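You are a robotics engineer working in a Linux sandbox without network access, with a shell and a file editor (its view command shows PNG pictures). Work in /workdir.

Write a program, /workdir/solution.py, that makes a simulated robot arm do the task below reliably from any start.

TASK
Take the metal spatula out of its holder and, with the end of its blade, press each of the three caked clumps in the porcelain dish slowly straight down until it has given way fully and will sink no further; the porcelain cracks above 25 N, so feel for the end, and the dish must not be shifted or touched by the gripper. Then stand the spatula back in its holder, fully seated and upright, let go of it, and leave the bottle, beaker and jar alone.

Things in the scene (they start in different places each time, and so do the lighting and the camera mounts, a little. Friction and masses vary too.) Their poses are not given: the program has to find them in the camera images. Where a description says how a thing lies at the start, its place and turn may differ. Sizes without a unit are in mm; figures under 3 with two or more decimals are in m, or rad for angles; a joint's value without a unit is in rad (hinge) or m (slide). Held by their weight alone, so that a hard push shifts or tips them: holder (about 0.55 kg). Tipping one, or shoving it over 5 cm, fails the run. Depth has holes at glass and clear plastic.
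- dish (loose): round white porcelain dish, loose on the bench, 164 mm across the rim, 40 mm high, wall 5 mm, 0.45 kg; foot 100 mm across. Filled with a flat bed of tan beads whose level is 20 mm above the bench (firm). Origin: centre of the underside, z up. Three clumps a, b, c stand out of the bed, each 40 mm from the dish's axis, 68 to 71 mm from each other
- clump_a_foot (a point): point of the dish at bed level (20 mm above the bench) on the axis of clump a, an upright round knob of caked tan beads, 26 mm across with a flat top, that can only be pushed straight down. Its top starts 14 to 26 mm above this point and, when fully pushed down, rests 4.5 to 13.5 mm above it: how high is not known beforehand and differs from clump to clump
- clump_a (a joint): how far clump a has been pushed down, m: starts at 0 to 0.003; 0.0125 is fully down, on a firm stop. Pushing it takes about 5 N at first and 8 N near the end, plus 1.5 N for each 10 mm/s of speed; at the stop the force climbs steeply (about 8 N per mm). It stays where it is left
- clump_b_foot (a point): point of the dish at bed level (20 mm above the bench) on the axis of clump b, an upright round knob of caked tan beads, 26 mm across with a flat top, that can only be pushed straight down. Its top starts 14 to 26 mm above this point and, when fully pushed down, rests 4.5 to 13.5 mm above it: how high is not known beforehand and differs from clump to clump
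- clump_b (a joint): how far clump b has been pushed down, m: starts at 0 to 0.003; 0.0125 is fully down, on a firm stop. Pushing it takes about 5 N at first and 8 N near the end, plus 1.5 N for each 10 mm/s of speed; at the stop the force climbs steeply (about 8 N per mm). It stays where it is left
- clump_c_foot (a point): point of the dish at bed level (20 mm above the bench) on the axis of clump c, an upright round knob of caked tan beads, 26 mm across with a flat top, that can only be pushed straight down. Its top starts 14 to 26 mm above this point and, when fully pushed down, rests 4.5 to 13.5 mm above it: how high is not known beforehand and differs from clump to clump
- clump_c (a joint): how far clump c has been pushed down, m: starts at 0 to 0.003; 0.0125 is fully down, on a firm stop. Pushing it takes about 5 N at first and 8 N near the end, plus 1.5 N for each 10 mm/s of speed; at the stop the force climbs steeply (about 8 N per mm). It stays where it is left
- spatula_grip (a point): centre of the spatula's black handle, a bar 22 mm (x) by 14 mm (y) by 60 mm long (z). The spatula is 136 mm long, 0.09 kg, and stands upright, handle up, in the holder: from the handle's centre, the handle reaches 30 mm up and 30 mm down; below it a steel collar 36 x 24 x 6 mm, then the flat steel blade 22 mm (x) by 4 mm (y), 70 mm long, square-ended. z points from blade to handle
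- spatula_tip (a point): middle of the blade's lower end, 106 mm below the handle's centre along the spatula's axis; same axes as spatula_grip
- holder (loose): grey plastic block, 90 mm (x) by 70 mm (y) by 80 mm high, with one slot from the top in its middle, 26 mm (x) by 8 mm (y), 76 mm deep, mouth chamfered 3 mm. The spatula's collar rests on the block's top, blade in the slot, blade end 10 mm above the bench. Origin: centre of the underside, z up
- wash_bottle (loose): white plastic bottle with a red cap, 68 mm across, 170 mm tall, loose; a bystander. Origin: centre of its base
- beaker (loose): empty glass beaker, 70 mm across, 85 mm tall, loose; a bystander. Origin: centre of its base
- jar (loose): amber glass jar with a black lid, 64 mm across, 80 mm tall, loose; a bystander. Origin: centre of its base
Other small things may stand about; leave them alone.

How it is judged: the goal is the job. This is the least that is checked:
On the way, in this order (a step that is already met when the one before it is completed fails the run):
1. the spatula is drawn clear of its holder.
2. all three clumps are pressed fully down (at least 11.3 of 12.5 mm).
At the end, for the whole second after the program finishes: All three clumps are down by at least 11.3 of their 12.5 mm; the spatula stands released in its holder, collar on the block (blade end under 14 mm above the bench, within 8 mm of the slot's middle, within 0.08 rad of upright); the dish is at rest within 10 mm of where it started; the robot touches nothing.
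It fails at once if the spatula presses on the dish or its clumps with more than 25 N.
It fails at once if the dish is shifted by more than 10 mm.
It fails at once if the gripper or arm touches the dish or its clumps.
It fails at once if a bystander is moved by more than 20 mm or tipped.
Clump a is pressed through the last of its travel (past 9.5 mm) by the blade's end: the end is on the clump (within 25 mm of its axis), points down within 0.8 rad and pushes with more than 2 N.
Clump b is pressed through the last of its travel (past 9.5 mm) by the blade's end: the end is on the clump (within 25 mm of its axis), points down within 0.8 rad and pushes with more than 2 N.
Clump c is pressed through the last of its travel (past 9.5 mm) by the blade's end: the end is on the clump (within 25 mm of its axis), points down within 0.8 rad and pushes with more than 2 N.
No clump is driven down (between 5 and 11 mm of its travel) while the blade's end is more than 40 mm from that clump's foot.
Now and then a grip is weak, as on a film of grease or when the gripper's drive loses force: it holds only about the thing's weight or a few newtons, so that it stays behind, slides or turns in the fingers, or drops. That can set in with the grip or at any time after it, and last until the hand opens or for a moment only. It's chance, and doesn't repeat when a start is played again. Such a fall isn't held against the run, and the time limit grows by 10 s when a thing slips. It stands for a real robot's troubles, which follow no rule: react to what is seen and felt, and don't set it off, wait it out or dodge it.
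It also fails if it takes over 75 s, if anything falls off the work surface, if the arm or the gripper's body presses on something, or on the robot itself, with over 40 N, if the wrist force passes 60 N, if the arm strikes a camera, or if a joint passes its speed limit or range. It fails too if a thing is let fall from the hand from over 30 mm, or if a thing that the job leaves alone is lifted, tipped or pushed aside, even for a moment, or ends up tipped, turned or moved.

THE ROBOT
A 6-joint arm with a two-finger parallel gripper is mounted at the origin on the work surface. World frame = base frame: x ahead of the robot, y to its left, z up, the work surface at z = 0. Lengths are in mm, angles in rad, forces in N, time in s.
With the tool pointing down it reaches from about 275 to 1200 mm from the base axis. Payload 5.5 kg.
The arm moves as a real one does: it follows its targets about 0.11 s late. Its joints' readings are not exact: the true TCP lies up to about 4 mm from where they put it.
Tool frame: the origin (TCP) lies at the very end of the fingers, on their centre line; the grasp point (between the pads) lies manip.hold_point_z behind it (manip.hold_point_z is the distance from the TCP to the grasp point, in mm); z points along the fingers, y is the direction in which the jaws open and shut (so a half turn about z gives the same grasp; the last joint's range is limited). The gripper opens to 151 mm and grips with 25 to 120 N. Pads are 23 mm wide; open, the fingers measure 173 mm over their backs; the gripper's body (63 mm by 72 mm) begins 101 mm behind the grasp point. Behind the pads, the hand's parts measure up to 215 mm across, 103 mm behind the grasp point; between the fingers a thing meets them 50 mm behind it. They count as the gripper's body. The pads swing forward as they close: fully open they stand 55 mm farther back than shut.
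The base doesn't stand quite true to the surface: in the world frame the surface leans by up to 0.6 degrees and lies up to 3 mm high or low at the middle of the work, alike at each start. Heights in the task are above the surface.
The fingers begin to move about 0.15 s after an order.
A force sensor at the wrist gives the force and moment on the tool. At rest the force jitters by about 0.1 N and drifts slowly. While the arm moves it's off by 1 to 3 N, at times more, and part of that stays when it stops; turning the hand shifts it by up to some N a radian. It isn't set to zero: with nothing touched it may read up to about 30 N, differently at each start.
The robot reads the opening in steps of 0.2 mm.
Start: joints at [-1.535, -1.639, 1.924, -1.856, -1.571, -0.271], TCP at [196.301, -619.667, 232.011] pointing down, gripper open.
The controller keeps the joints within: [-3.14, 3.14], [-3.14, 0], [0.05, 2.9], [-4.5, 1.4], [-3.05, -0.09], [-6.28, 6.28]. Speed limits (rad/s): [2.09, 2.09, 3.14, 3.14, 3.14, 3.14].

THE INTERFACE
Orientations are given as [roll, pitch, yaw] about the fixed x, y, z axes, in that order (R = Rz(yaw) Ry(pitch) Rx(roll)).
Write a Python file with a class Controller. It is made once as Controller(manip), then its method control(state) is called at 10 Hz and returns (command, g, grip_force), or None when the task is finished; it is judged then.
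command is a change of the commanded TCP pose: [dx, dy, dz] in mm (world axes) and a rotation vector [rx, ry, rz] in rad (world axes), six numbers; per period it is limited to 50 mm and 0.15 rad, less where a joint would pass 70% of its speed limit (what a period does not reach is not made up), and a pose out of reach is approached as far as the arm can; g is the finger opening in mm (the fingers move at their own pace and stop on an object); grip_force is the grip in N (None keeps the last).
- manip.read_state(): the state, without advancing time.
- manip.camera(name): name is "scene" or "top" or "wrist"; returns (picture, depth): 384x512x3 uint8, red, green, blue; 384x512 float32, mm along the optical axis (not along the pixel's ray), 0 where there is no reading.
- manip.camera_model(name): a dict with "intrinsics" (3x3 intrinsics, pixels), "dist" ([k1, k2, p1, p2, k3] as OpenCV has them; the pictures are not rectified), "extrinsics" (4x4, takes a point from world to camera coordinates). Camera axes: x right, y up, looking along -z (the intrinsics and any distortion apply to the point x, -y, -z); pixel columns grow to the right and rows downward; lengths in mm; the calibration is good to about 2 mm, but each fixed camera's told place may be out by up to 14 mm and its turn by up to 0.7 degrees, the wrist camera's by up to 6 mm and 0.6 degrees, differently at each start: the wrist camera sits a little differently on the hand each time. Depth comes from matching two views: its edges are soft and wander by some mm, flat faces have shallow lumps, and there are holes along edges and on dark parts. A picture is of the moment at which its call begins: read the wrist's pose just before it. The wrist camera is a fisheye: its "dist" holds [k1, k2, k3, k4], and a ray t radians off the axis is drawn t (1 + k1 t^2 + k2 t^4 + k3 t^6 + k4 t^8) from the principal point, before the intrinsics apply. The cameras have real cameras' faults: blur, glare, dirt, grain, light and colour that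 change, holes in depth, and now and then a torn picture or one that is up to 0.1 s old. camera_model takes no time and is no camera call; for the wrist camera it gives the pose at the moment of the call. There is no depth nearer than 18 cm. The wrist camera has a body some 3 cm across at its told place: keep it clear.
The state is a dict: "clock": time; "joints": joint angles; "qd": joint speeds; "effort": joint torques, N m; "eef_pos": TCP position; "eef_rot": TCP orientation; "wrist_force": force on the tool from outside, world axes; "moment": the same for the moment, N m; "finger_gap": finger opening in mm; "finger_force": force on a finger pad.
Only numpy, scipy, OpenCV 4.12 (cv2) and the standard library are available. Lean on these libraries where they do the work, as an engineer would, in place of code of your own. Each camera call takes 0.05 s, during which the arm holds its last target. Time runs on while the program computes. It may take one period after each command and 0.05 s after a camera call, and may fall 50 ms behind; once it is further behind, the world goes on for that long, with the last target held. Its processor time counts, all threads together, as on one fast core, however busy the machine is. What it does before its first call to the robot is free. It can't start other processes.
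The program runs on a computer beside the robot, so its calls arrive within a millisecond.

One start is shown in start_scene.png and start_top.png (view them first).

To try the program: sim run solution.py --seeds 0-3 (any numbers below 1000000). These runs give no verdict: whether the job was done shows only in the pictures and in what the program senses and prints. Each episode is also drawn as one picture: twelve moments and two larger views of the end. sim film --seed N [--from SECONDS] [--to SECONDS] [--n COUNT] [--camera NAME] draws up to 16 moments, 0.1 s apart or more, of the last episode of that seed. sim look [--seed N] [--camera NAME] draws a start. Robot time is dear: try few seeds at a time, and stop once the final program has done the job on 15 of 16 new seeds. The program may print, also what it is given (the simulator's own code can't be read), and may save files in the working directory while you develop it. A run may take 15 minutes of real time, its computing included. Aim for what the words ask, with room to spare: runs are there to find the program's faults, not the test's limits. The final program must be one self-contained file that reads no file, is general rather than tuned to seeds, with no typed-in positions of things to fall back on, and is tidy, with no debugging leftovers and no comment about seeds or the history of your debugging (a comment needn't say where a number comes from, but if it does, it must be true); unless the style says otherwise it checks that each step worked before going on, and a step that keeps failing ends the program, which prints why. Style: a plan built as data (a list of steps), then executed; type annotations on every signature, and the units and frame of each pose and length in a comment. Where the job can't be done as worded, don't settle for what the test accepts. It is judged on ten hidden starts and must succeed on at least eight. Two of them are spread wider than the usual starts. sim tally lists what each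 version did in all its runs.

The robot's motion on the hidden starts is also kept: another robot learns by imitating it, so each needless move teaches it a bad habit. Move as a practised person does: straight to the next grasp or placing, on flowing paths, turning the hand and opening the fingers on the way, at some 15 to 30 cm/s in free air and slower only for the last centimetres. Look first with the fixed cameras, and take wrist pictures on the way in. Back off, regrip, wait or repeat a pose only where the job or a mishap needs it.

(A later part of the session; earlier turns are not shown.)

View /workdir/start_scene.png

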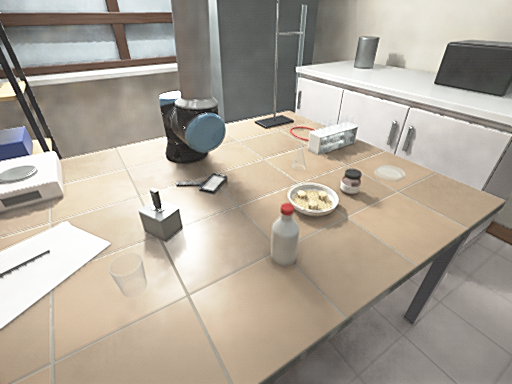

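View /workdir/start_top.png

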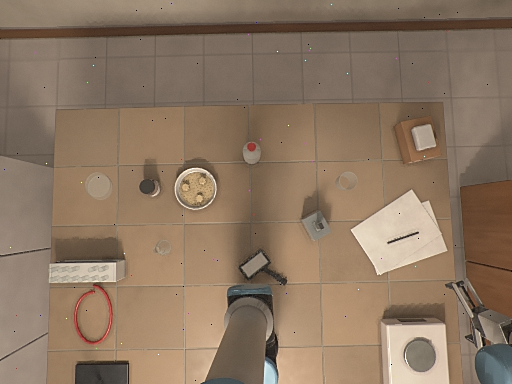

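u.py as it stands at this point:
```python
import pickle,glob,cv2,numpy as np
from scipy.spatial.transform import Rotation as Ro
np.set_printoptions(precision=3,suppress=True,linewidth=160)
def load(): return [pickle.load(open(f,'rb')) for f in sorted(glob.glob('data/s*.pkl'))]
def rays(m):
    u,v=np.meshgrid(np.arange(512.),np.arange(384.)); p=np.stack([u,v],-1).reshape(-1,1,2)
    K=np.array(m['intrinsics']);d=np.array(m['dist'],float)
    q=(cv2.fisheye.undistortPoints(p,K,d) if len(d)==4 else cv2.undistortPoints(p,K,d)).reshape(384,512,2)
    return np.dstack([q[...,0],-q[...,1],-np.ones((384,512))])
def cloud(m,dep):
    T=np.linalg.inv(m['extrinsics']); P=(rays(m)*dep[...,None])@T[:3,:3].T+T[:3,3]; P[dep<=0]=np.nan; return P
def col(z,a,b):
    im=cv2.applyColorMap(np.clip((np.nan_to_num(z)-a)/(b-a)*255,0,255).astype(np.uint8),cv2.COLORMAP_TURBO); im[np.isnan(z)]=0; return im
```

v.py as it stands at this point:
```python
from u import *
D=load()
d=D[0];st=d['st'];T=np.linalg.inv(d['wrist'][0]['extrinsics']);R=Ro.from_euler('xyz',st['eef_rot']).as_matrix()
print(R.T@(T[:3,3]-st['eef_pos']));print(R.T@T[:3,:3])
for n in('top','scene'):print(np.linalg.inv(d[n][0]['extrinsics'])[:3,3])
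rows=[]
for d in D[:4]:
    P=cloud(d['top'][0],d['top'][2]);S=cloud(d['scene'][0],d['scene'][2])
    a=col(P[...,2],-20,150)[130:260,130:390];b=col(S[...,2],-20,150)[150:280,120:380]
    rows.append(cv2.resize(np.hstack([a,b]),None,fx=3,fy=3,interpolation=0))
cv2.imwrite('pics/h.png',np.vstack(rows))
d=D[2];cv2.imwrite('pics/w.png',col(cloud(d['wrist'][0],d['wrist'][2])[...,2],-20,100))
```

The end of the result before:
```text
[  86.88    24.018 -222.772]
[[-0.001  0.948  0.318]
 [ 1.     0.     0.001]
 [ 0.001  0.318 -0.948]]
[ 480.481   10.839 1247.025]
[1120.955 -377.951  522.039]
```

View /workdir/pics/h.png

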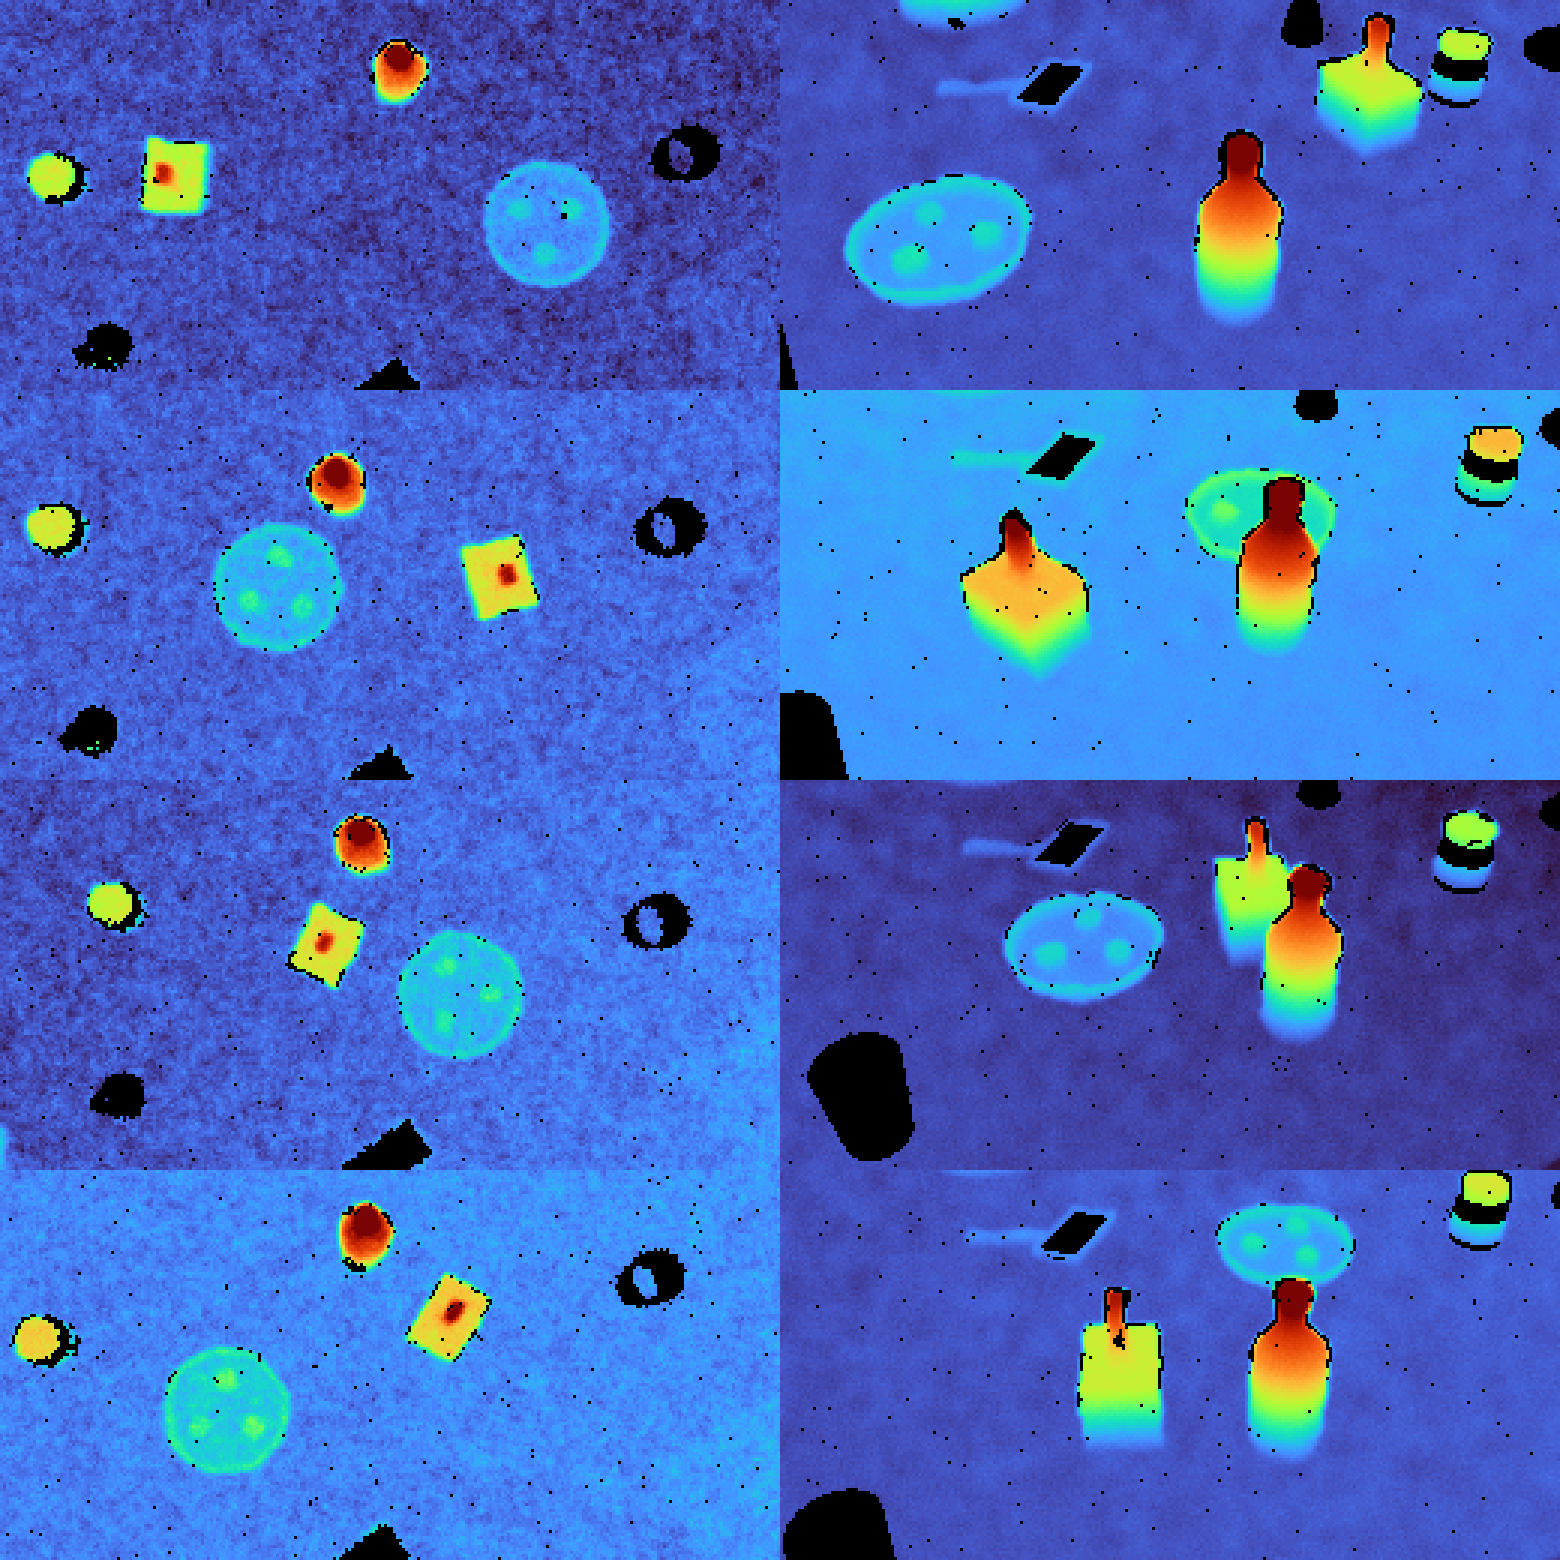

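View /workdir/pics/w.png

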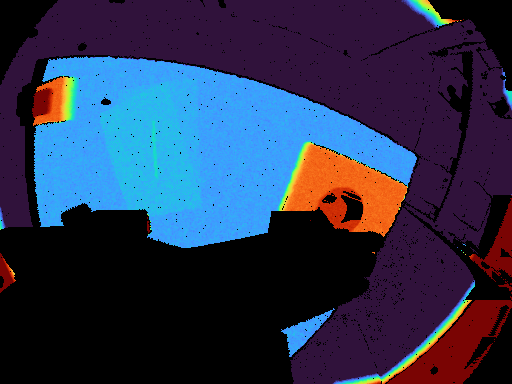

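```bash
cd /workdir; cat > coarse.py <<'E'
from u import *
CELL=4.;X0,Y0=200.,-600.;NX,NY=200,300
def plane(P):
    A=np.c_[P[:,:2],np.ones(len(P))];k=np.abs(P[:,2]-np.median(P[:,2]))<25
    for t in(12,7,5,5):
        c=np.linalg.lstsq(A[k],P[k,2],rcond=None)[0];k=np.abs(A@c-P[:,2])<t
    return c
def coarse(m,dep):
    P=cloud(m,dep).reshape(-1,3);P=P[np.isfinite(P[:,0])]
    P=P[(P[:,0]>X0)&(P[:,0]<X0+NX*CELL)&(abs(P[:,1])<600)&(P[:,2]>-60)]
    c=plane(P[::7]);P[:,2]-=P[:,:2]@c[:2]+c[2]
    H=np.full((NX,NY),-99,np.float32);ij=((P[:,:2]-[X0,Y0])/CELL).astype(int);np.maximum.at(H,(ij[:,0],ij[:,1]),P[:,2])
    from scipy import ndimage as nd
    idx=nd.distance_transform_edt(H<-90,return_distances=False,return_indices=True);H=H[idx[0],idx[1]]
    g=np.arange(-24,25)*CELL;gx,gy=np.meshgrid(g,g,indexing='ij');r=np.hypot(gx,gy)
    T=np.where(r<80,25,0).astype(np.float32);s=cv2.matchTemplate(np.clip(H,0,50),T,cv2.TM_SQDIFF,mask=(r<96).astype(np.float32))
    i,j=np.unravel_index(s.argmin(),s.shape);dish=np.array([X0,Y0])+(np.array([i,j])+24.5)*CELL
    ds=np.sqrt(s.min()/(r<96).sum());s[max(i-15,0):i+15,max(j-15,0):j+15]=1e9;ds2=np.sqrt(s.min()/(r<96).sum())
    Q=P[np.abs(np.hypot(*(P[:,:2]-dish).T)-40)<13];a=np.arctan2(*(Q[:,:2]-dish).T[::-1]);ph=np.angle(((Q[:,2]-Q[:,2].mean())*np.exp(3j*a)).sum())/3
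    n,lab=cv2.connectedComponents((H>55).astype(np.uint8));out=[]
    for k in range(1,n):
        ij=np.argwhere(lab==k)
        if not 150<len(ij)<900:continue
        (cx,cy),(w,h),an=cv2.minAreaRect(ij.astype(np.float32))
        if w<h:w,h,an=h,w,an+90
        out.append(np.array([X0+(cx+.5)*CELL,Y0+(cy+.5)*CELL,(np.radians(an)+np.pi/2)%np.pi-np.pi/2,w*CELL,h*CELL,np.median(H[lab==k]),H[lab==k].max()]))
    ho=min(out,key=lambda o:abs(o[3]-90)+abs(o[4]-70)+abs(o[5]-80)+.3*abs(o[6]-140))
    return dish,ph,ho,(ds,ds2,c,out)
if __name__=='__main__':
    for d in load():
        r=coarse(d['top'][0],d['top'][2]);print(r[:3],r[3][:3]);print(np.array(r[3][3]))
E
python3 coarse.py
cat > cap2.py <<'E'
import sys;sys.path.insert(0,'/workdir')
import numpy as np,pickle,time
E
sed -n '1,$p' u.py >> cap2.py; sed -e '/^from u/d' -e '/__main__/,$d' coarse.py >> cap2.py
cat >> cap2.py <<'E'
class Controller:
    def __init__(s,m): s.m=m;s.g=s.run();s.log=[];s.pics=[];s.gap=151
    def control(s,st):
        s.st=st;s.log.append(st);return next(s.g,None)
    def snap(s,tag):
        st=s.m.read_state();mo=s.m.camera_model('wrist');s.pics.append((tag,st,mo)+tuple(s.m.camera('wrist')))
    def go(s,p,yaw,T,shots=()):
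        p0,y0=s.p.copy(),s.y;n=int(T*10)
        for i in range(1,n+1):
            u=i/n;u=u*u*(3-2*u);q=p0+(np.array(p)-p0)*u;y=y0+(yaw-y0)*u
            if i in shots:s.snap('move')
            c=np.r_[q-s.p,0,0,y-s.y];s.p,s.y=q,y;s.st['cmd']=q
            yield c,s.gap,60
    def run(s):
        s.p=np.array(s.st['eef_pos']);s.y=s.st['eef_rot'][2]
        s.snap('start')
        mo=s.m.camera_model('top');im,dep=s.m.camera('top');dish,ph,ho,_=coarse(mo,dep);print(dish,ph,ho)
        s.gap=60
        yield from s.go([ho[0],ho[1],220],ho[2],3.5,(20,25,30))
        yield from s.go([ho[0],ho[1],220],ho[2],.4);s.snap('h220')
        yield from s.go([ho[0],ho[1],170],ho[2],.7);yield from s.go([ho[0],ho[1],170],ho[2],.4);s.snap('h170')
        s.gap=40
        yield from s.go([ho[0],ho[1],170],ho[2],.8);s.snap('h170')
        s.gap=14
        yield from s.go([ho[0],ho[1],200],ho[2],.6)
        yield from s.go([dish[0],dish[1],200],ho[2],1.6,(8,12))
        yield from s.go([dish[0],dish[1],200],ho[2],.4);s.snap('d200')
        pickle.dump(dict(log=s.log,pics=s.pics,top=(mo,im,dep),c=(dish,ph,ho)),open(f'/workdir/data/m{time.time():.2f}.pkl','wb'))
E
sim run cap2.py --seeds 0-2
```

```text
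(array([ 522., -218.]), np.float64(1.0267481157196285), array([591.901, 265.01 ,  -0.1  ,  94.728,  83.583,  78.36 , 146.352])) (np.float64(9.382568679479714), np.float64(15.037714604839813), array([-0.004,  0.004, -4.3  ]))
[[ 250.    -574.       0.      96.      48.     359.986  534.564]
 [ 244.      30.      -1.571  160.      84.     278.031  779.414]
 [ 288.     554.      -1.571   88.      76.      86.357   93.913]
 [ 591.901  265.01    -0.1     94.728   83.583   78.36   146.352]
 [ 592.235  421.059   -1.326   65.      58.209   76.979   88.664]
 [ 766.    -580.       0.     160.      36.      69.583   96.998]
 [ 720.585  -27.268   -0.675   76.837   68.716  113.004  173.148]]
(array([574., 110.]), np.float64(-0.10777054540194829), array([ 583.176, -174.706,    0.245,   91.193,   81.492,   80.013,  147.117])) (np.float64(10.380919284305001), np.float64(15.85686240222676), array([-0.004, -0.005,  2.443]))
[[ 252.      16.      -1.571  164.     100.     289.255  755.917]
 [ 310.     548.      -1.571  100.      80.      86.029   94.776]
 [ 583.176 -174.706    0.245   91.193   81.492   80.013  147.117]
 [ 654.     392.      -1.571   68.      56.      77.741   87.164]
 [ 704.      32.       0.      76.      68.     115.728  177.225]]
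(array([ 526., -110.]), np.float64(0.5339282804955564), array([586.828,  64.069,  -0.381,  93.59 ,  75.764,  79.659, 144.664])) (np.float64(8.995134856687498), np.float64(15.213911656161871), array([-0.003, -0.015,  2.241]))
[[246.      6.     -1.571 184.     88.    292.764 787.692]
 [296.    542.     -1.571 112.     84.     86.864  97.198]
 [586.828  64.069  -0.381  93.59   75.764  79.659 144.664]
 [632.    346.     -1.571  64.     52.     77.453  86.972]
 [718.     20.      0.     72.     68.    115.96  174.871]]
(array([518., 178.]), np.float64(0.028155248475050895), array([ 639.765, -111.059,   -0.54 ,   98.783,   74.087,   77.48 ,  146.686])) (np.float64(10.067250461837883), np.float64(15.491981869208535), array([ 0.004, -0.005,  7.107]))
[[ 256.      14.      -1.571  168.     108.     288.615  778.628]
 [ 310.     546.      -1.571  104.      80.      86.887   98.463]
 [ 606.     414.      -1.571   64.      56.      77.625   87.866]
 [ 639.765 -111.059   -0.54    98.783   74.087   77.48   146.686]
 [ 744.      -2.       0.      76.      64.     115.727  175.239]]
(array([578., 222.]), np.float64(-0.31661553553443006), array([ 553.649, -240.761,   -0.432,   96.663,   80.18 ,   79.743,  145.51 ])) (np.float64(9.864686808797448), np.float64(15.60120519093721), array([-0.005, -0.006, -8.208]))
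[[ 244.      24.      -1.571  172.      84.     283.4    779.777]
 [ 294.     548.      -1.571  100.      80.      86.507   97.191]
 [ 553.649 -240.761   -0.432   96.663   80.18    79.743  145.51 ]
 [ 600.4    382.8      1.107   71.554   57.243   77.62    90.259]
 [ 726.      46.      -1.571   72.      72.     116.46   172.061]]
(array([ 430., -266.]), np.float64(0.010940570076032797), array([495.588, 162.647,  -0.54 ,  93.981,  76.831,  77.23 , 141.989])) (np.float64(8.632400665637348), np.float64(15.364608650852494), array([-0.002, -0.006, -7.817]))
[[248.     14.     -1.571 168.     92.    287.685 775.515]
 [302.    548.     -1.571 100.     80.     84.119  97.519]
 [495.588 162.647  -0.54   93.981  76.831  77.23  141.989]
 [587.366 371.707  -0.675  62.47   60.595  77.811  87.085]
 [746.     48.      0.     72.     68.    115.246 171.57 ]]
(array([474., 250.]), np.float64(0.8994774539264858), array([ 577.538, -152.308,   -0.197,   92.567,   76.878,   79.583,  150.51 ])) (np.float64(10.624095331886727), np.float64(15.182966234133994), array([ 0.001, -0.016, -2.467]))
[[ 246.       4.      -1.571  172.      88.     272.869  730.069]
 [ 290.     542.      -1.571  112.      80.      87.15    96.304]
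 [ 577.538 -152.308   -0.197   92.567   76.878   79.583  150.51 ]
 [ 637.     419.       0.785   62.225   59.397   78.988   88.155]
 [ 746.      50.       0.322   78.424   70.835  113.659  175.79 ]]
(array([ 594., -102.]), np.float64(0.1813687491724321), array([591.781, 139.918,   0.359, 101.124,  76.311,  79.182, 152.619])) (np.float64(9.120457704650253), np.float64(15.493578386317608), array([ 0.008, -0.008, -9.971]))
[[246.      6.     -1.571 168.     88.    280.802 771.695]
 [290.203 544.345  -1.515 111.162  77.436  86.096  95.115]
 [591.781 139.918   0.359 101.124  76.311  79.182 152.619]
 [620.461 361.692   0.983  62.126  57.689  79.275  86.891]
 [766.585  -9.268   0.111  75.535  71.118 117.645 175.513]]
(array([406., 326.]), np.float64(-0.4483408418693648), array([ 567.878, -137.098,   -0.111,   96.296,   78.186,   78.657,  147.517])) (np.float64(8.912418951704968), np.float64(15.511327430213347), array([-0.001, -0.008,  5.309]))
[[ 250.       0.      -1.571  172.      96.     285.428  755.786]
 [ 300.     544.      -1.571  108.      76.      87.106   96.766]
 [ 567.878 -137.098   -0.111   96.296   78.186   78.657  147.517]
 [ 676.     370.      -1.326   63.059   58.209   78.734   89.12 ]
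 [ 726.      38.      -1.571   72.      72.     114.71   172.639]]
(array([478., -10.]), np.float64(-0.09607611640330899), array([663.79 ,  81.195,   0.44 , 100.488,  76.643,  78.435, 145.713])) (np.float64(9.55625462801048), np.float64(15.694911511215519), array([ 0.001, -0.008,  1.515]))
[[ 255.879 -577.145   -0.105  108.663   46.899  376.992  549.159]
 [ 242.      24.      -1.571  172.      80.     294.846  779.675]
 [ 314.     550.      -1.571   96.      80.      86.08    97.821]
 [ 663.79    81.195    0.44   100.488   76.643   78.435  145.713]
 [ 634.     374.       1.107   64.399   57.243   78.677   87.612]
 [ 790.      20.       0.      80.      68.     116.512  171.875]]
seed 0: ran (10.25 s)
  peaks (forces smoothed over 0.04 s; joint_speed as a share of its limit): {'wrist_N': 2.9, 'joint_speed': 0.21}
  printed:
    [574. 110.] -0.10777054540194829 [ 583.176 -174.706    0.245   91.193   81.492   80.013  147.117]
seed 1: ran (10.25 s)
  peaks (forces smoothed over 0.04 s; joint_speed as a share of its limit): {'wrist_N': 4.95, 'joint_speed': 0.47}
  printed:
    [ 522. -218.] 1.0267481157196285 [591.901 265.01   -0.1    94.728  83.583  78.36  146.352]
seed 2: ran (10.25 s)
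  peaks (forces smoothed over 0.04 s; joint_speed as a share of its limit): {'wrist_N': 3.26, 'joint_speed': 0.25}
  printed:
    [518. 178.] 0.028155248475050895 [ 639.765 -111.059   -0.54    98.783   74.087   77.48   146.686]
seed 0 drawn, picture: /workdir/pics/film_13_0.png
seed 1 drawn, picture: /workdir/pics/film_13_1.png
seed 2 drawn, picture: /workdir/pics/film_13_2.png
3 run
```

```bash
cd /workdir; cat > v.py <<'E'
from u import *
M=[pickle.load(open(f,'rb')) for f in sorted(glob.glob('data/m*.pkl'))];print(len(M))
m=M[0];t=[]
for tag,st,mo,im,dep in m['pics'][1:]:
    t.append(np.vstack([im[...,::-1],col(cloud(mo,dep)[...,2],-20,150)]));print(tag,st['clock'],st['eef_pos'],st['finger_gap'])
cv2.imwrite('pics/a.png',np.vstack([np.hstack(t[0:3]),np.hstack(t[3:6])]));cv2.imwrite('pics/b.png',np.hstack(t[6:9]))
for s in m['log']:print(round(s['clock'],2),s['eef_pos'],s.get('cmd'),s['wrist_force'],s['finger_gap'])
E
python3 v.py
```

View /workdir/pics/a.png

View /workdir/pics/b.png

```text
3
move 2.0 [ 396.951 -389.373  225.815] 59.989
move 2.55 [ 476.773 -297.511  223.338] 59.989
move 3.1 [ 541.894 -222.409  221.319] 59.989
h220 4.15 [ 583.19  -174.74   220.025] 59.989
h170 5.3 [ 583.209 -174.731  170.023] 59.989
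h170 6.15 [ 583.177 -174.74   170.009] 39.913000000000004
move 7.5 [580.624 -86.141 200.056] 14.101
move 7.95 [577.27   17.55  200.053] 14.101
d200 8.9 [573.978 109.973 200.001] 14.101
0.0 [ 196.286 -619.642  231.988] [ 197.216 -618.573  231.959] [ 2.322  4.327 -7.239] 150.809
0.2 [ 196.477 -619.482  231.997] [ 199.932 -615.449  231.875] [ 1.74   4.293 -7.454] 150.809
0.3 [ 197.486 -618.303  231.948] [ 204.326 -610.396  231.739] [ 1.611  3.831 -7.164] 146.268
0.4 [ 200.074 -615.344  231.865] [ 210.291 -603.536  231.554] [ 1.506  3.976 -6.88 ] 134.31799999999998
0.5 [ 204.271 -610.466  231.703] [ 217.717 -594.995  231.324] [ 1.789  3.95  -7.076] 118.783
0.6 [ 210.146 -603.76   231.563] [ 226.497 -584.898  231.052] [ 1.249  3.793 -7.306] 99.902
0.7 [ 217.479 -595.394  231.324] [ 236.523 -573.369  230.741] [ 0.943  3.903 -7.557] 80.543
0.8 [ 226.134 -585.475  231.062] [ 247.685 -560.532  230.395] [ 1.102  4.272 -7.778] 64.53
0.9 [ 236.065 -574.106  230.803] [ 259.876 -546.512  230.018] [ 1.037  3.665 -7.494] 59.989
1.0 [ 247.096 -561.436  230.485] [ 272.987 -531.433  229.611] [ 1.497  4.311 -7.926] 59.989
1.1 [ 259.229 -547.489  230.045] [ 286.911 -515.421  229.18 ] [ 1.301  4.154 -7.607] 59.989
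1.2 [ 272.258 -532.558  229.702] [ 301.538 -498.599  228.727] [ 1.92   4.995 -7.747] 59.989
1.3 [ 286.153 -516.66   229.275] [ 316.761 -481.092  228.255] [-0.121  3.968 -7.55 ] 59.989
1.4 [ 300.752 -499.919  228.824] [ 332.472 -463.024  227.768] [ 0.807  5.455 -7.783] 59.989
1.5 [ 315.909 -482.497  228.28 ] [ 348.561 -444.521  227.27 ] [ 0.859  5.09  -7.396] 59.989
1.6 [ 331.538 -464.552  227.857] [ 364.921 -425.707  226.763] [ 0.494  5.049 -7.104] 59.989
1.7 [ 347.603 -446.104  227.343] [ 381.443 -406.706  226.251] [ 0.286  4.044 -7.437] 59.989
1.8 [ 363.924 -427.357  226.854] [ 398.02  -387.642  225.737] [-0.538  4.411 -7.683] 59.989
1.9 [ 380.404 -408.39   226.319] [ 414.542 -368.641  225.225] [ 0.459  3.675 -7.259] 59.989
2.0 [ 396.951 -389.373  225.815] [ 430.902 -349.826  224.718] [-0.193  3.592 -7.003] 59.989
2.15 [ 415.962 -367.344  225.227] [ 446.991 -331.323  224.22 ] [-2.113  2.941 -7.744] 59.989
2.25 [ 430.117 -351.167  224.78 ] [ 462.701 -313.256  223.733] [-0.451  3.214 -6.502] 59.989
2.35 [ 445.908 -333.067  224.31 ] [ 477.924 -295.749  223.261] [-0.561  3.403 -7.638] 59.989
2.45 [ 461.546 -315.017  223.816] [ 492.552 -278.927  222.808] [-0.987  4.166 -7.686] 59.989
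2.55 [ 476.773 -297.511  223.338] [ 506.475 -262.915  222.377] [-0.986  3.158 -7.398] 59.989
2.7 [ 493.645 -277.88   222.769] [ 519.587 -247.836  221.97 ] [-2.092  2.562 -8.058] 59.989
2.8 [ 505.681 -264.156  222.38 ] [ 531.778 -233.816  221.593] [-0.493  2.555 -8.369] 59.989
2.9 [ 518.52  -249.396  222.046] [ 542.94  -220.979  221.247] [-0.653  2.172 -6.924] 59.989
3.0 [ 530.685 -235.337  221.663] [ 552.965 -209.45   220.936] [-1.706  1.25  -6.983] 59.989
3.1 [ 541.894 -222.409  221.319] [ 561.745 -199.352  220.664] [-0.551  3.53  -6.914] 59.989
3.25 [ 553.541 -208.828  220.897] [ 569.172 -190.812  220.434] [-1.833  1.411 -7.   ] 59.989
3.35 [ 561.074 -200.32   220.777] [ 575.136 -183.952  220.249] [-1.691  1.295 -7.053] 59.989
3.45 [ 568.372 -191.861  220.516] [ 579.531 -178.898  220.113] [-1.585  2.373 -6.697] 59.989
3.55 [ 574.37  -184.914  220.311] [ 582.247 -175.775  220.029] [-0.989  1.796 -7.882] 59.989
3.65 [ 578.837 -179.733  220.143] [ 583.176 -174.706  220.   ] [-1.603  2.34  -7.664] 59.989
3.75 [ 581.662 -176.424  220.058] [ 583.176 -174.706  220.   ] [-1.237  2.389 -7.783] 59.989
3.85 [ 582.899 -175.049  220.012] [ 583.176 -174.706  220.   ] [-1.35   2.012 -7.234] 59.989
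3.95 [ 583.119 -174.759  219.997] [ 583.176 -174.706  220.   ] [-1.58   1.994 -7.367] 59.989
4.05 [ 583.154 -174.743  219.983] [ 583.176 -174.706  220.   ] [-1.677  1.844 -7.458] 59.989
4.15 [ 583.19  -174.74   220.025] [ 583.176 -174.706  217.23 ] [-1.925  2.175 -7.219] 59.989
4.3 [ 583.275 -174.794  219.648] [ 583.176 -174.706  210.087] [-1.509  1.892 -6.766] 59.989
4.4 [ 583.36  -174.811  216.801] [ 583.176 -174.706  200.321] [-2.007  2.132 -6.399] 59.989
4.5 [ 583.391 -174.871  210.269] [ 583.176 -174.706  189.679] [-1.329  1.97  -6.815] 59.989
4.6 [ 583.323 -174.835  200.966] [ 583.176 -174.706  179.913] [-1.102  2.357 -7.006] 59.989
4.7 [ 583.248 -174.772  190.65 ] [ 583.176 -174.706  172.77 ] [-1.746  1.546 -7.013] 59.989
4.8 [ 583.148 -174.678  181.106] [ 583.176 -174.706  170.   ] [-1.701  1.881 -8.079] 59.989
4.9 [ 583.048 -174.657  174.037] [ 583.176 -174.706  170.   ] [-1.283  1.89  -7.931] 59.989
5.0 [ 583.028 -174.647  170.724] [ 583.176 -174.706  170.   ] [-1.514  1.914 -7.739] 59.989
5.1 [ 583.085 -174.67   170.049] [ 583.176 -174.706  170.   ] [-1.602  1.898 -7.443] 59.989
5.2 [ 583.174 -174.734  170.02 ] [ 583.176 -174.706  170.   ] [-1.707  1.929 -7.377] 59.989
5.3 [ 583.209 -174.731  170.023] [ 583.176 -174.706  170.   ] [-1.456  2.053 -7.324] 59.989
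5.45 [ 583.197 -174.746  170.042] [ 583.176 -174.706  170.   ] [-1.578  1.97  -7.117] 59.989
5.55 [ 583.205 -174.779  170.042] [ 583.176 -174.706  170.   ] [-1.493  1.751 -7.056] 53.536
5.65 [ 583.195 -174.741  170.032] [ 583.176 -174.706  170.   ] [-1.718  2.027 -7.032] 40.391000000000005
5.75 [ 583.172 -174.709  170.003] [ 583.176 -174.706  170.   ] [-1.548  1.867 -7.325] 39.913000000000004
5.85 [ 583.198 -174.734  170.027] [ 583.176 -174.706  170.   ] [-1.573  1.854 -7.174] 39.913000000000004
5.95 [ 583.199 -174.705  170.031] [ 583.176 -174.706  170.   ] [-1.488  1.858 -7.2  ] 39.913000000000004
6.05 [ 583.162 -174.719  170.009] [ 583.176 -174.706  170.   ] [-1.633  1.762 -7.07 ] 39.913000000000004
6.15 [ 583.177 -174.74   170.009] [ 583.176 -174.706  172.222] [-1.379  1.794 -7.266] 39.913000000000004
6.3 [ 583.121 -174.673  170.339] [ 583.176 -174.706  177.778] [-1.858  1.834 -7.56 ] 39.913000000000004
6.4 [ 583.061 -174.655  172.582] [ 583.176 -174.706  185.   ] [-1.62   1.884 -8.285] 33.699
6.5 [ 583.106 -174.682  177.642] [ 583.176 -174.706  192.222] [-2.091  1.919 -8.022] 17.686
6.6 [ 583.16  -174.717  184.46 ] [ 583.176 -174.706  197.778] [-1.685  1.614 -7.536] 14.101
6.7 [ 583.246 -174.755  191.438] [ 583.176 -174.706  200.   ] [-0.664  2.009 -6.829] 14.101
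6.8 [ 583.324 -174.793  196.847] [ 583.073 -171.508  200.   ] [-1.754  1.92  -6.836] 14.101
6.9 [ 583.314 -174.245  199.45 ] [ 582.782 -162.472  200.   ] [-1.769  1.408 -6.271] 14.101
7.0 [ 583.17  -170.773  200.008] [ 582.33  -148.432  200.   ] [-1.521  1.189 -7.208] 14.101
7.1 [ 582.85  -162.174  200.025] [ 581.743 -130.221  200.   ] [-1.281  1.376 -6.789] 14.101
7.2 [ 582.48  -148.697  200.016] [ 581.048 -108.673  200.   ] [-1.738  1.259 -7.21 ] 14.101
7.3 [ 581.939 -130.985  200.033] [580.273 -84.623 200.   ] [-1.497  1.132 -7.59 ] 14.101
7.4 [ 581.3   -109.845  200.017] [579.444 -58.905 200.   ] [-1.681  1.731 -6.242] 14.101
7.5 [580.624 -86.141 200.056] [578.588 -32.353 200.   ] [-1.612  1.746 -7.028] 14.101
7.65 [579.581 -56.726 200.043] [577.732  -5.801 200.   ] [-2.073 -0.6   -7.466] 14.101
7.75 [578.943 -33.845 200.035] [576.903  19.917 200.   ] [-2.276  1.573 -6.955] 14.101
7.85 [578.123  -8.004 200.017] [576.128  43.967 200.   ] [-0.881  2.087 -6.97 ] 14.101
7.95 [577.27   17.55  200.053] [575.434  65.515 200.   ] [-1.908  2.525 -6.794] 14.101
8.1 [576.206  45.386 200.038] [574.847  83.726 200.   ] [-1.257  0.747 -6.866] 14.101
8.2 [575.659  63.66  200.013] [574.394  97.767 200.   ] [-2.221  2.405 -7.055] 14.101
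8.3 [575.047  81.469 200.02 ] [574.103 106.803 200.   ] [-0.938  2.217 -7.329] 14.101
8.4 [574.547  95.612 200.05 ] [574. 110. 200.] [-1.589  2.446 -6.732] 14.101
8.5 [574.149 104.899 200.02 ] [574. 110. 200.] [-1.352  3.116 -7.363] 14.101
8.6 [574.061 108.983 200.067] [574. 110. 200.] [-1.415  2.264 -7.507] 14.101
8.7 [574.007 109.871 200.055] [574. 110. 200.] [-1.465  1.909 -7.343] 14.101
8.8 [573.993 109.97  199.984] [574. 110. 200.] [-1.448  1.802 -7.342] 14.101
8.9 [573.978 109.973 200.001] None [-1.678  1.863 -7.465] 14.101
```

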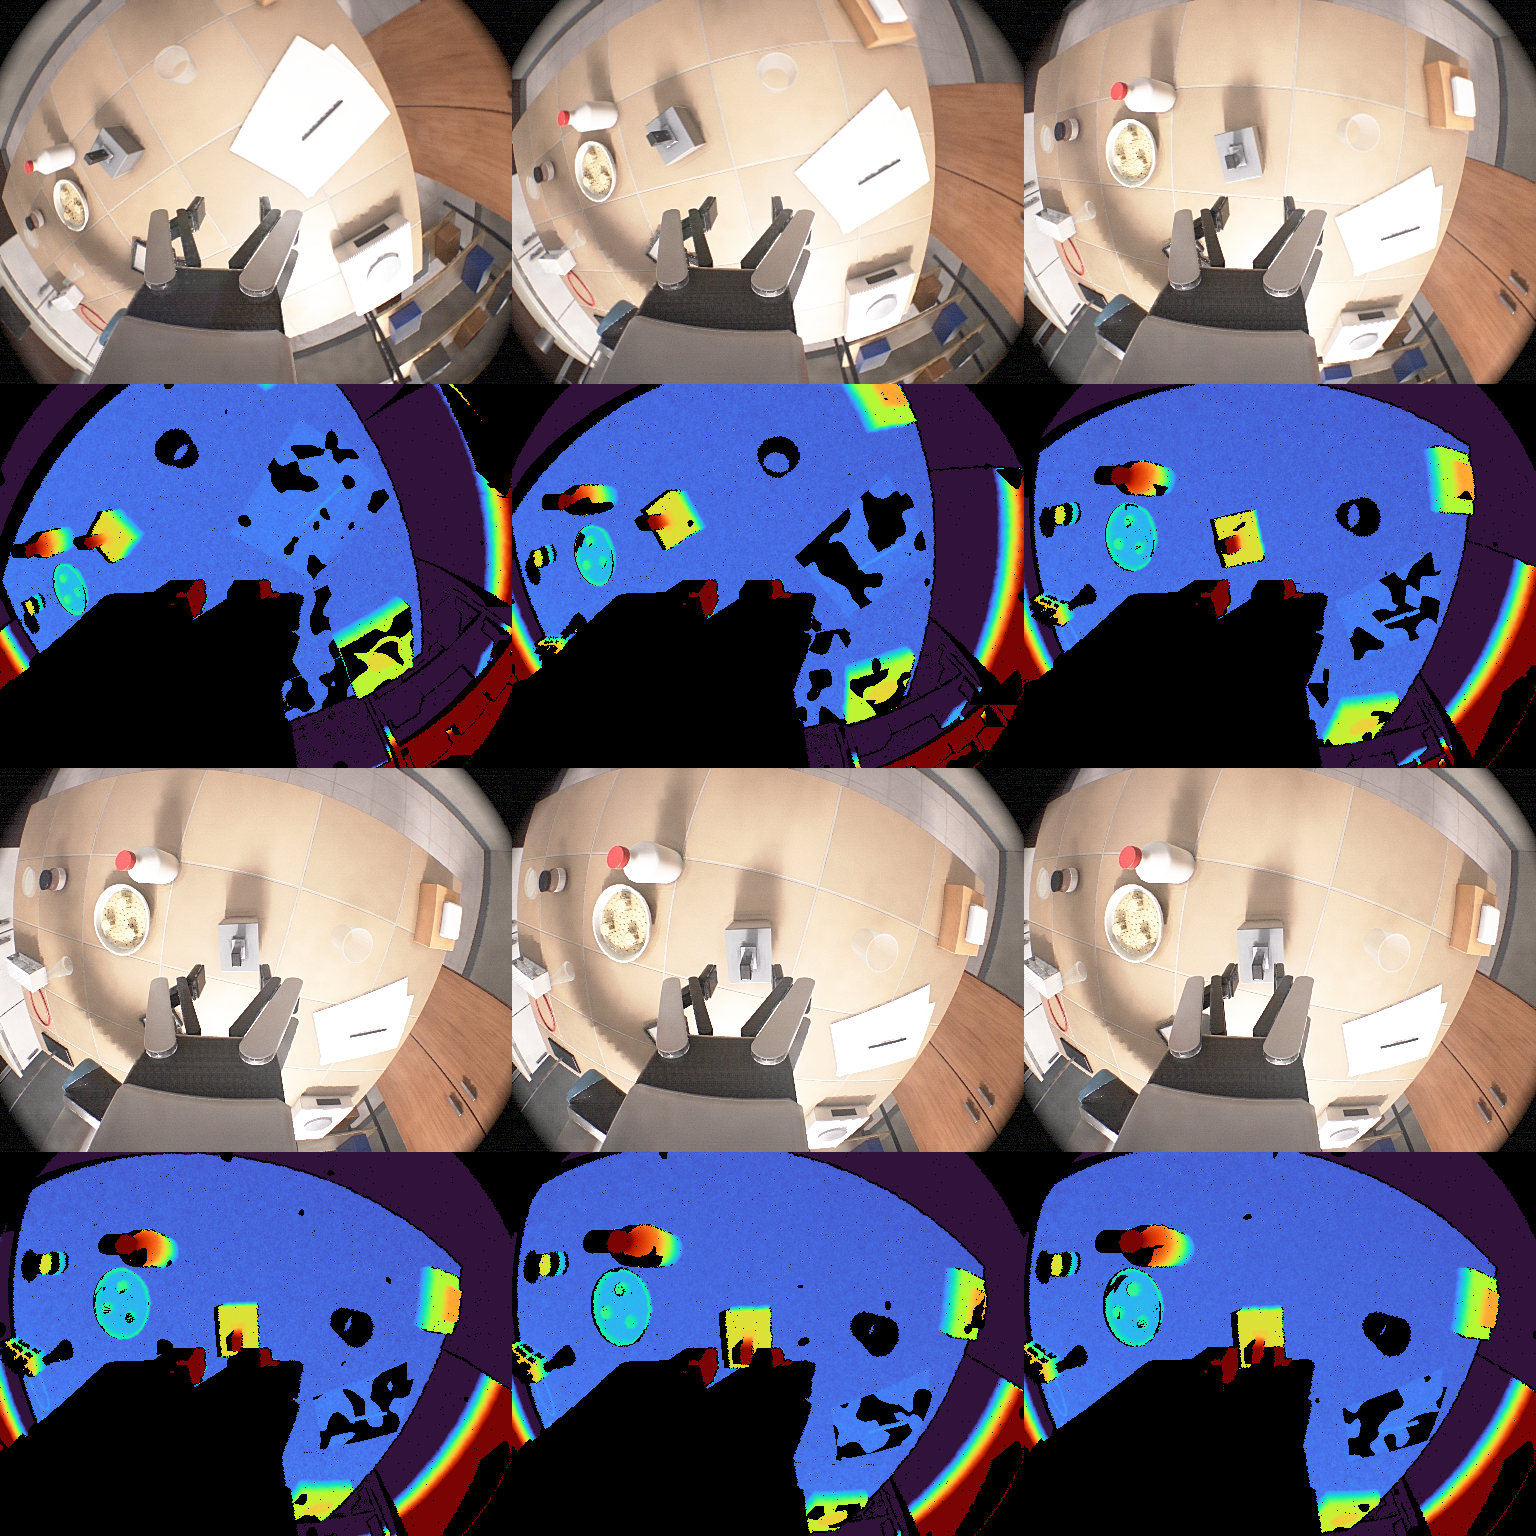

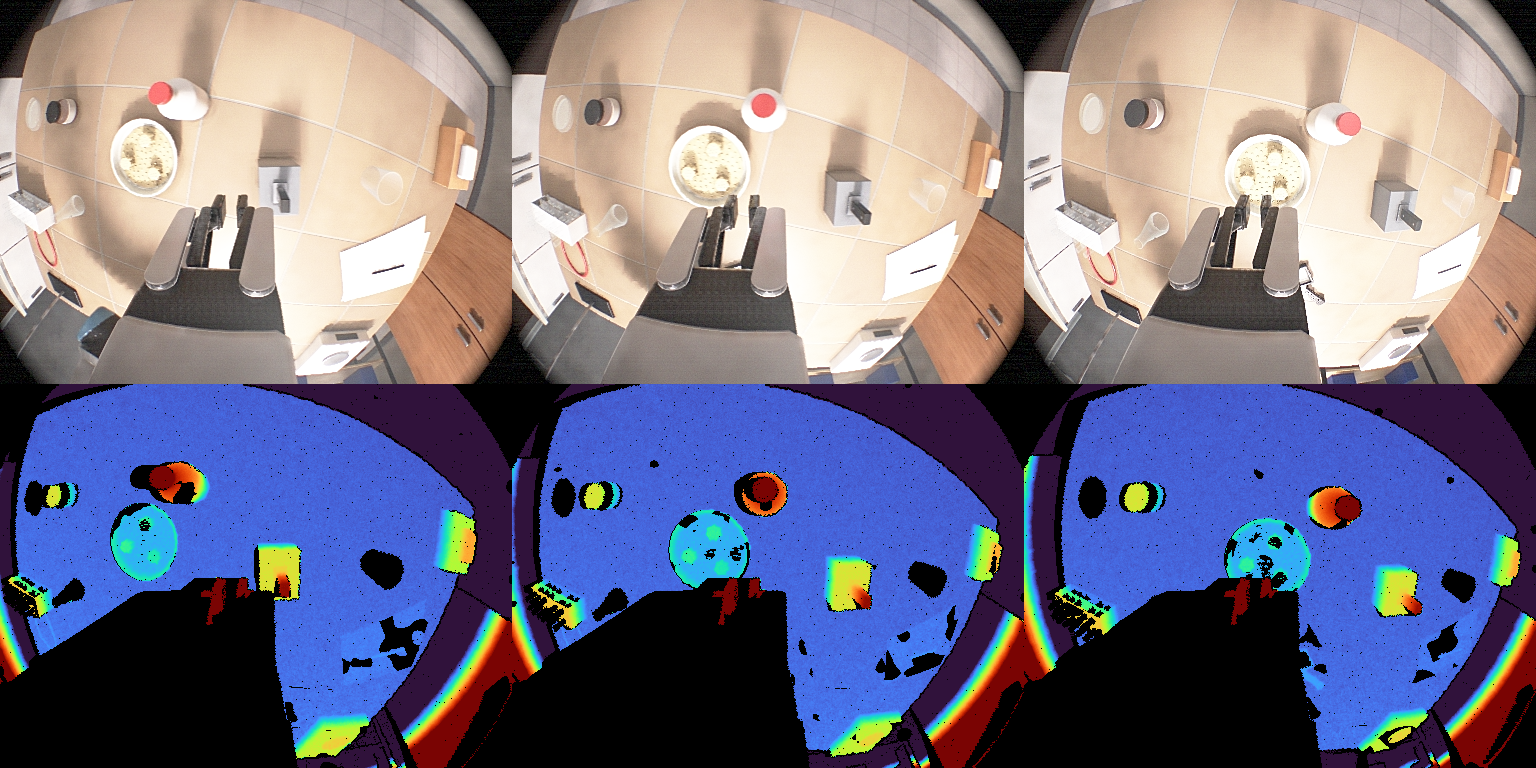

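```bash
cd /workdir; cat > v.py <<'E'
from u import *
M=[pickle.load(open(f,'rb')) for f in sorted(glob.glob('data/m*.pkl'))]
def proj(mo,P):
    q=(np.atleast_2d(P)@mo['extrinsics'][:3,:3].T+mo['extrinsics'][:3,3])*[1,-1,-1]
    return cv2.fisheye.distortPoints((q[:,:2]/q[:,2:]).reshape(-1,1,2),mo['intrinsics'],np.array(mo['dist'])).reshape(-1,2)
rows=[]
for m in M:
  t=[]
  for k in (4,6,9):
    tag,st,mo,im,dep=m['pics'][k];R=Ro.from_euler('xyz',st['eef_rot']).as_matrix()
    P=(cloud(mo,dep)-st['eef_pos'])@R
    a=cv2.resize(im[140:240,170:300,::-1].copy(),None,fx=4,fy=4,interpolation=cv2.INTER_CUBIC)
    g=st['finger_gap']/2
    for p in proj(mo,np.array([[x,y,0] for x in(-11.5,11.5) for y in (-g,g)])@R.T+st['eef_pos']): cv2.circle(a,tuple(((p-[170,140]+.5)*4).astype(int)),2,(0,0,255),-1)
    t.append(np.vstack([a,cv2.resize(col(P[...,2],-50,20)[180:240,170:300],None,fx=4,fy=4,interpolation=0)]))
    Q=P[(P[...,2]<10)&(P[...,2]>-60)&(abs(P[...,0])<30)&(abs(P[...,1])<70)]
    for s in(-1,1):
        q=Q[Q[:,1]*s>0];print(k,g,len(q),np.percentile(q,[3,50,97],axis=0).T.round(1).tolist())
  rows.append(np.hstack(t))
cv2.imwrite('pics/a.png',np.vstack(rows))
E
python3 v.py
```

View /workdir/pics/a.png

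```text
4 29.9945 499 [[-12.0, 4.7, 11.4], [-43.5, -31.7, -28.8], [-55.5, -43.2, -11.0]]
4 29.9945 211 [[4.3, 10.0, 11.7], [31.0, 36.5, 45.3], [-56.4, -38.9, -11.4]]
6 19.956500000000002 520 [[-11.3, 4.4, 11.7], [-34.0, -22.7, -19.2], [-55.3, -41.2, -11.2]]
6 19.956500000000002 206 [[5.1, 10.4, 11.9], [21.3, 26.9, 34.9], [-55.9, -38.2, -7.2]]
9 7.0505 532 [[-11.7, 4.8, 11.7], [-20.9, -11.7, -6.3], [-56.1, -43.3, -10.5]]
9 7.0505 198 [[5.6, 10.5, 12.1], [8.1, 13.5, 21.4], [-55.0, -36.1, -9.2]]
4 29.9945 503 [[-12.4, 3.8, 11.0], [-45.2, -32.5, -29.2], [-56.3, -40.6, -9.7]]
4 29.9945 214 [[4.8, 8.8, 10.5], [30.9, 36.4, 46.1], [-56.2, -38.1, -8.7]]
6 19.956500000000002 441 [[-12.4, 2.9, 11.0], [-34.2, -24.1, -19.1], [-55.9, -41.4, -11.7]]
6 19.956500000000002 208 [[4.7, 8.9, 10.6], [21.2, 27.0, 34.0], [-56.5, -35.2, -6.2]]
9 7.0505 529 [[-12.9, 3.6, 10.9], [-21.5, -12.5, -6.5], [-56.9, -40.6, -7.8]]
9 7.0505 196 [[4.3, 8.9, 10.7], [7.8, 13.6, 19.7], [-55.5, -33.6, -4.2]]
4 29.9945 463 [[-10.2, 5.3, 12.7], [-49.1, -36.9, -34.3], [-55.9, -40.6, -12.3]]
4 29.9945 168 [[6.6, 11.0, 12.5], [25.3, 31.3, 40.1], [-56.2, -40.0, -9.8]]
6 19.956500000000002 464 [[-11.0, 4.3, 12.4], [-37.8, -28.2, -24.4], [-55.4, -41.7, -10.5]]
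6 19.956500000000002 162 [[6.6, 11.4, 12.9], [15.7, 21.3, 29.7], [-55.5, -39.5, -17.5]]
9 7.0505 474 [[-9.3, 5.2, 12.6], [-25.6, -16.2, -11.6], [-53.9, -42.0, -8.0]]
9 7.0505 152 [[7.1, 11.2, 13.0], [2.5, 8.7, 14.7], [-55.7, -29.9, -5.5]]
```

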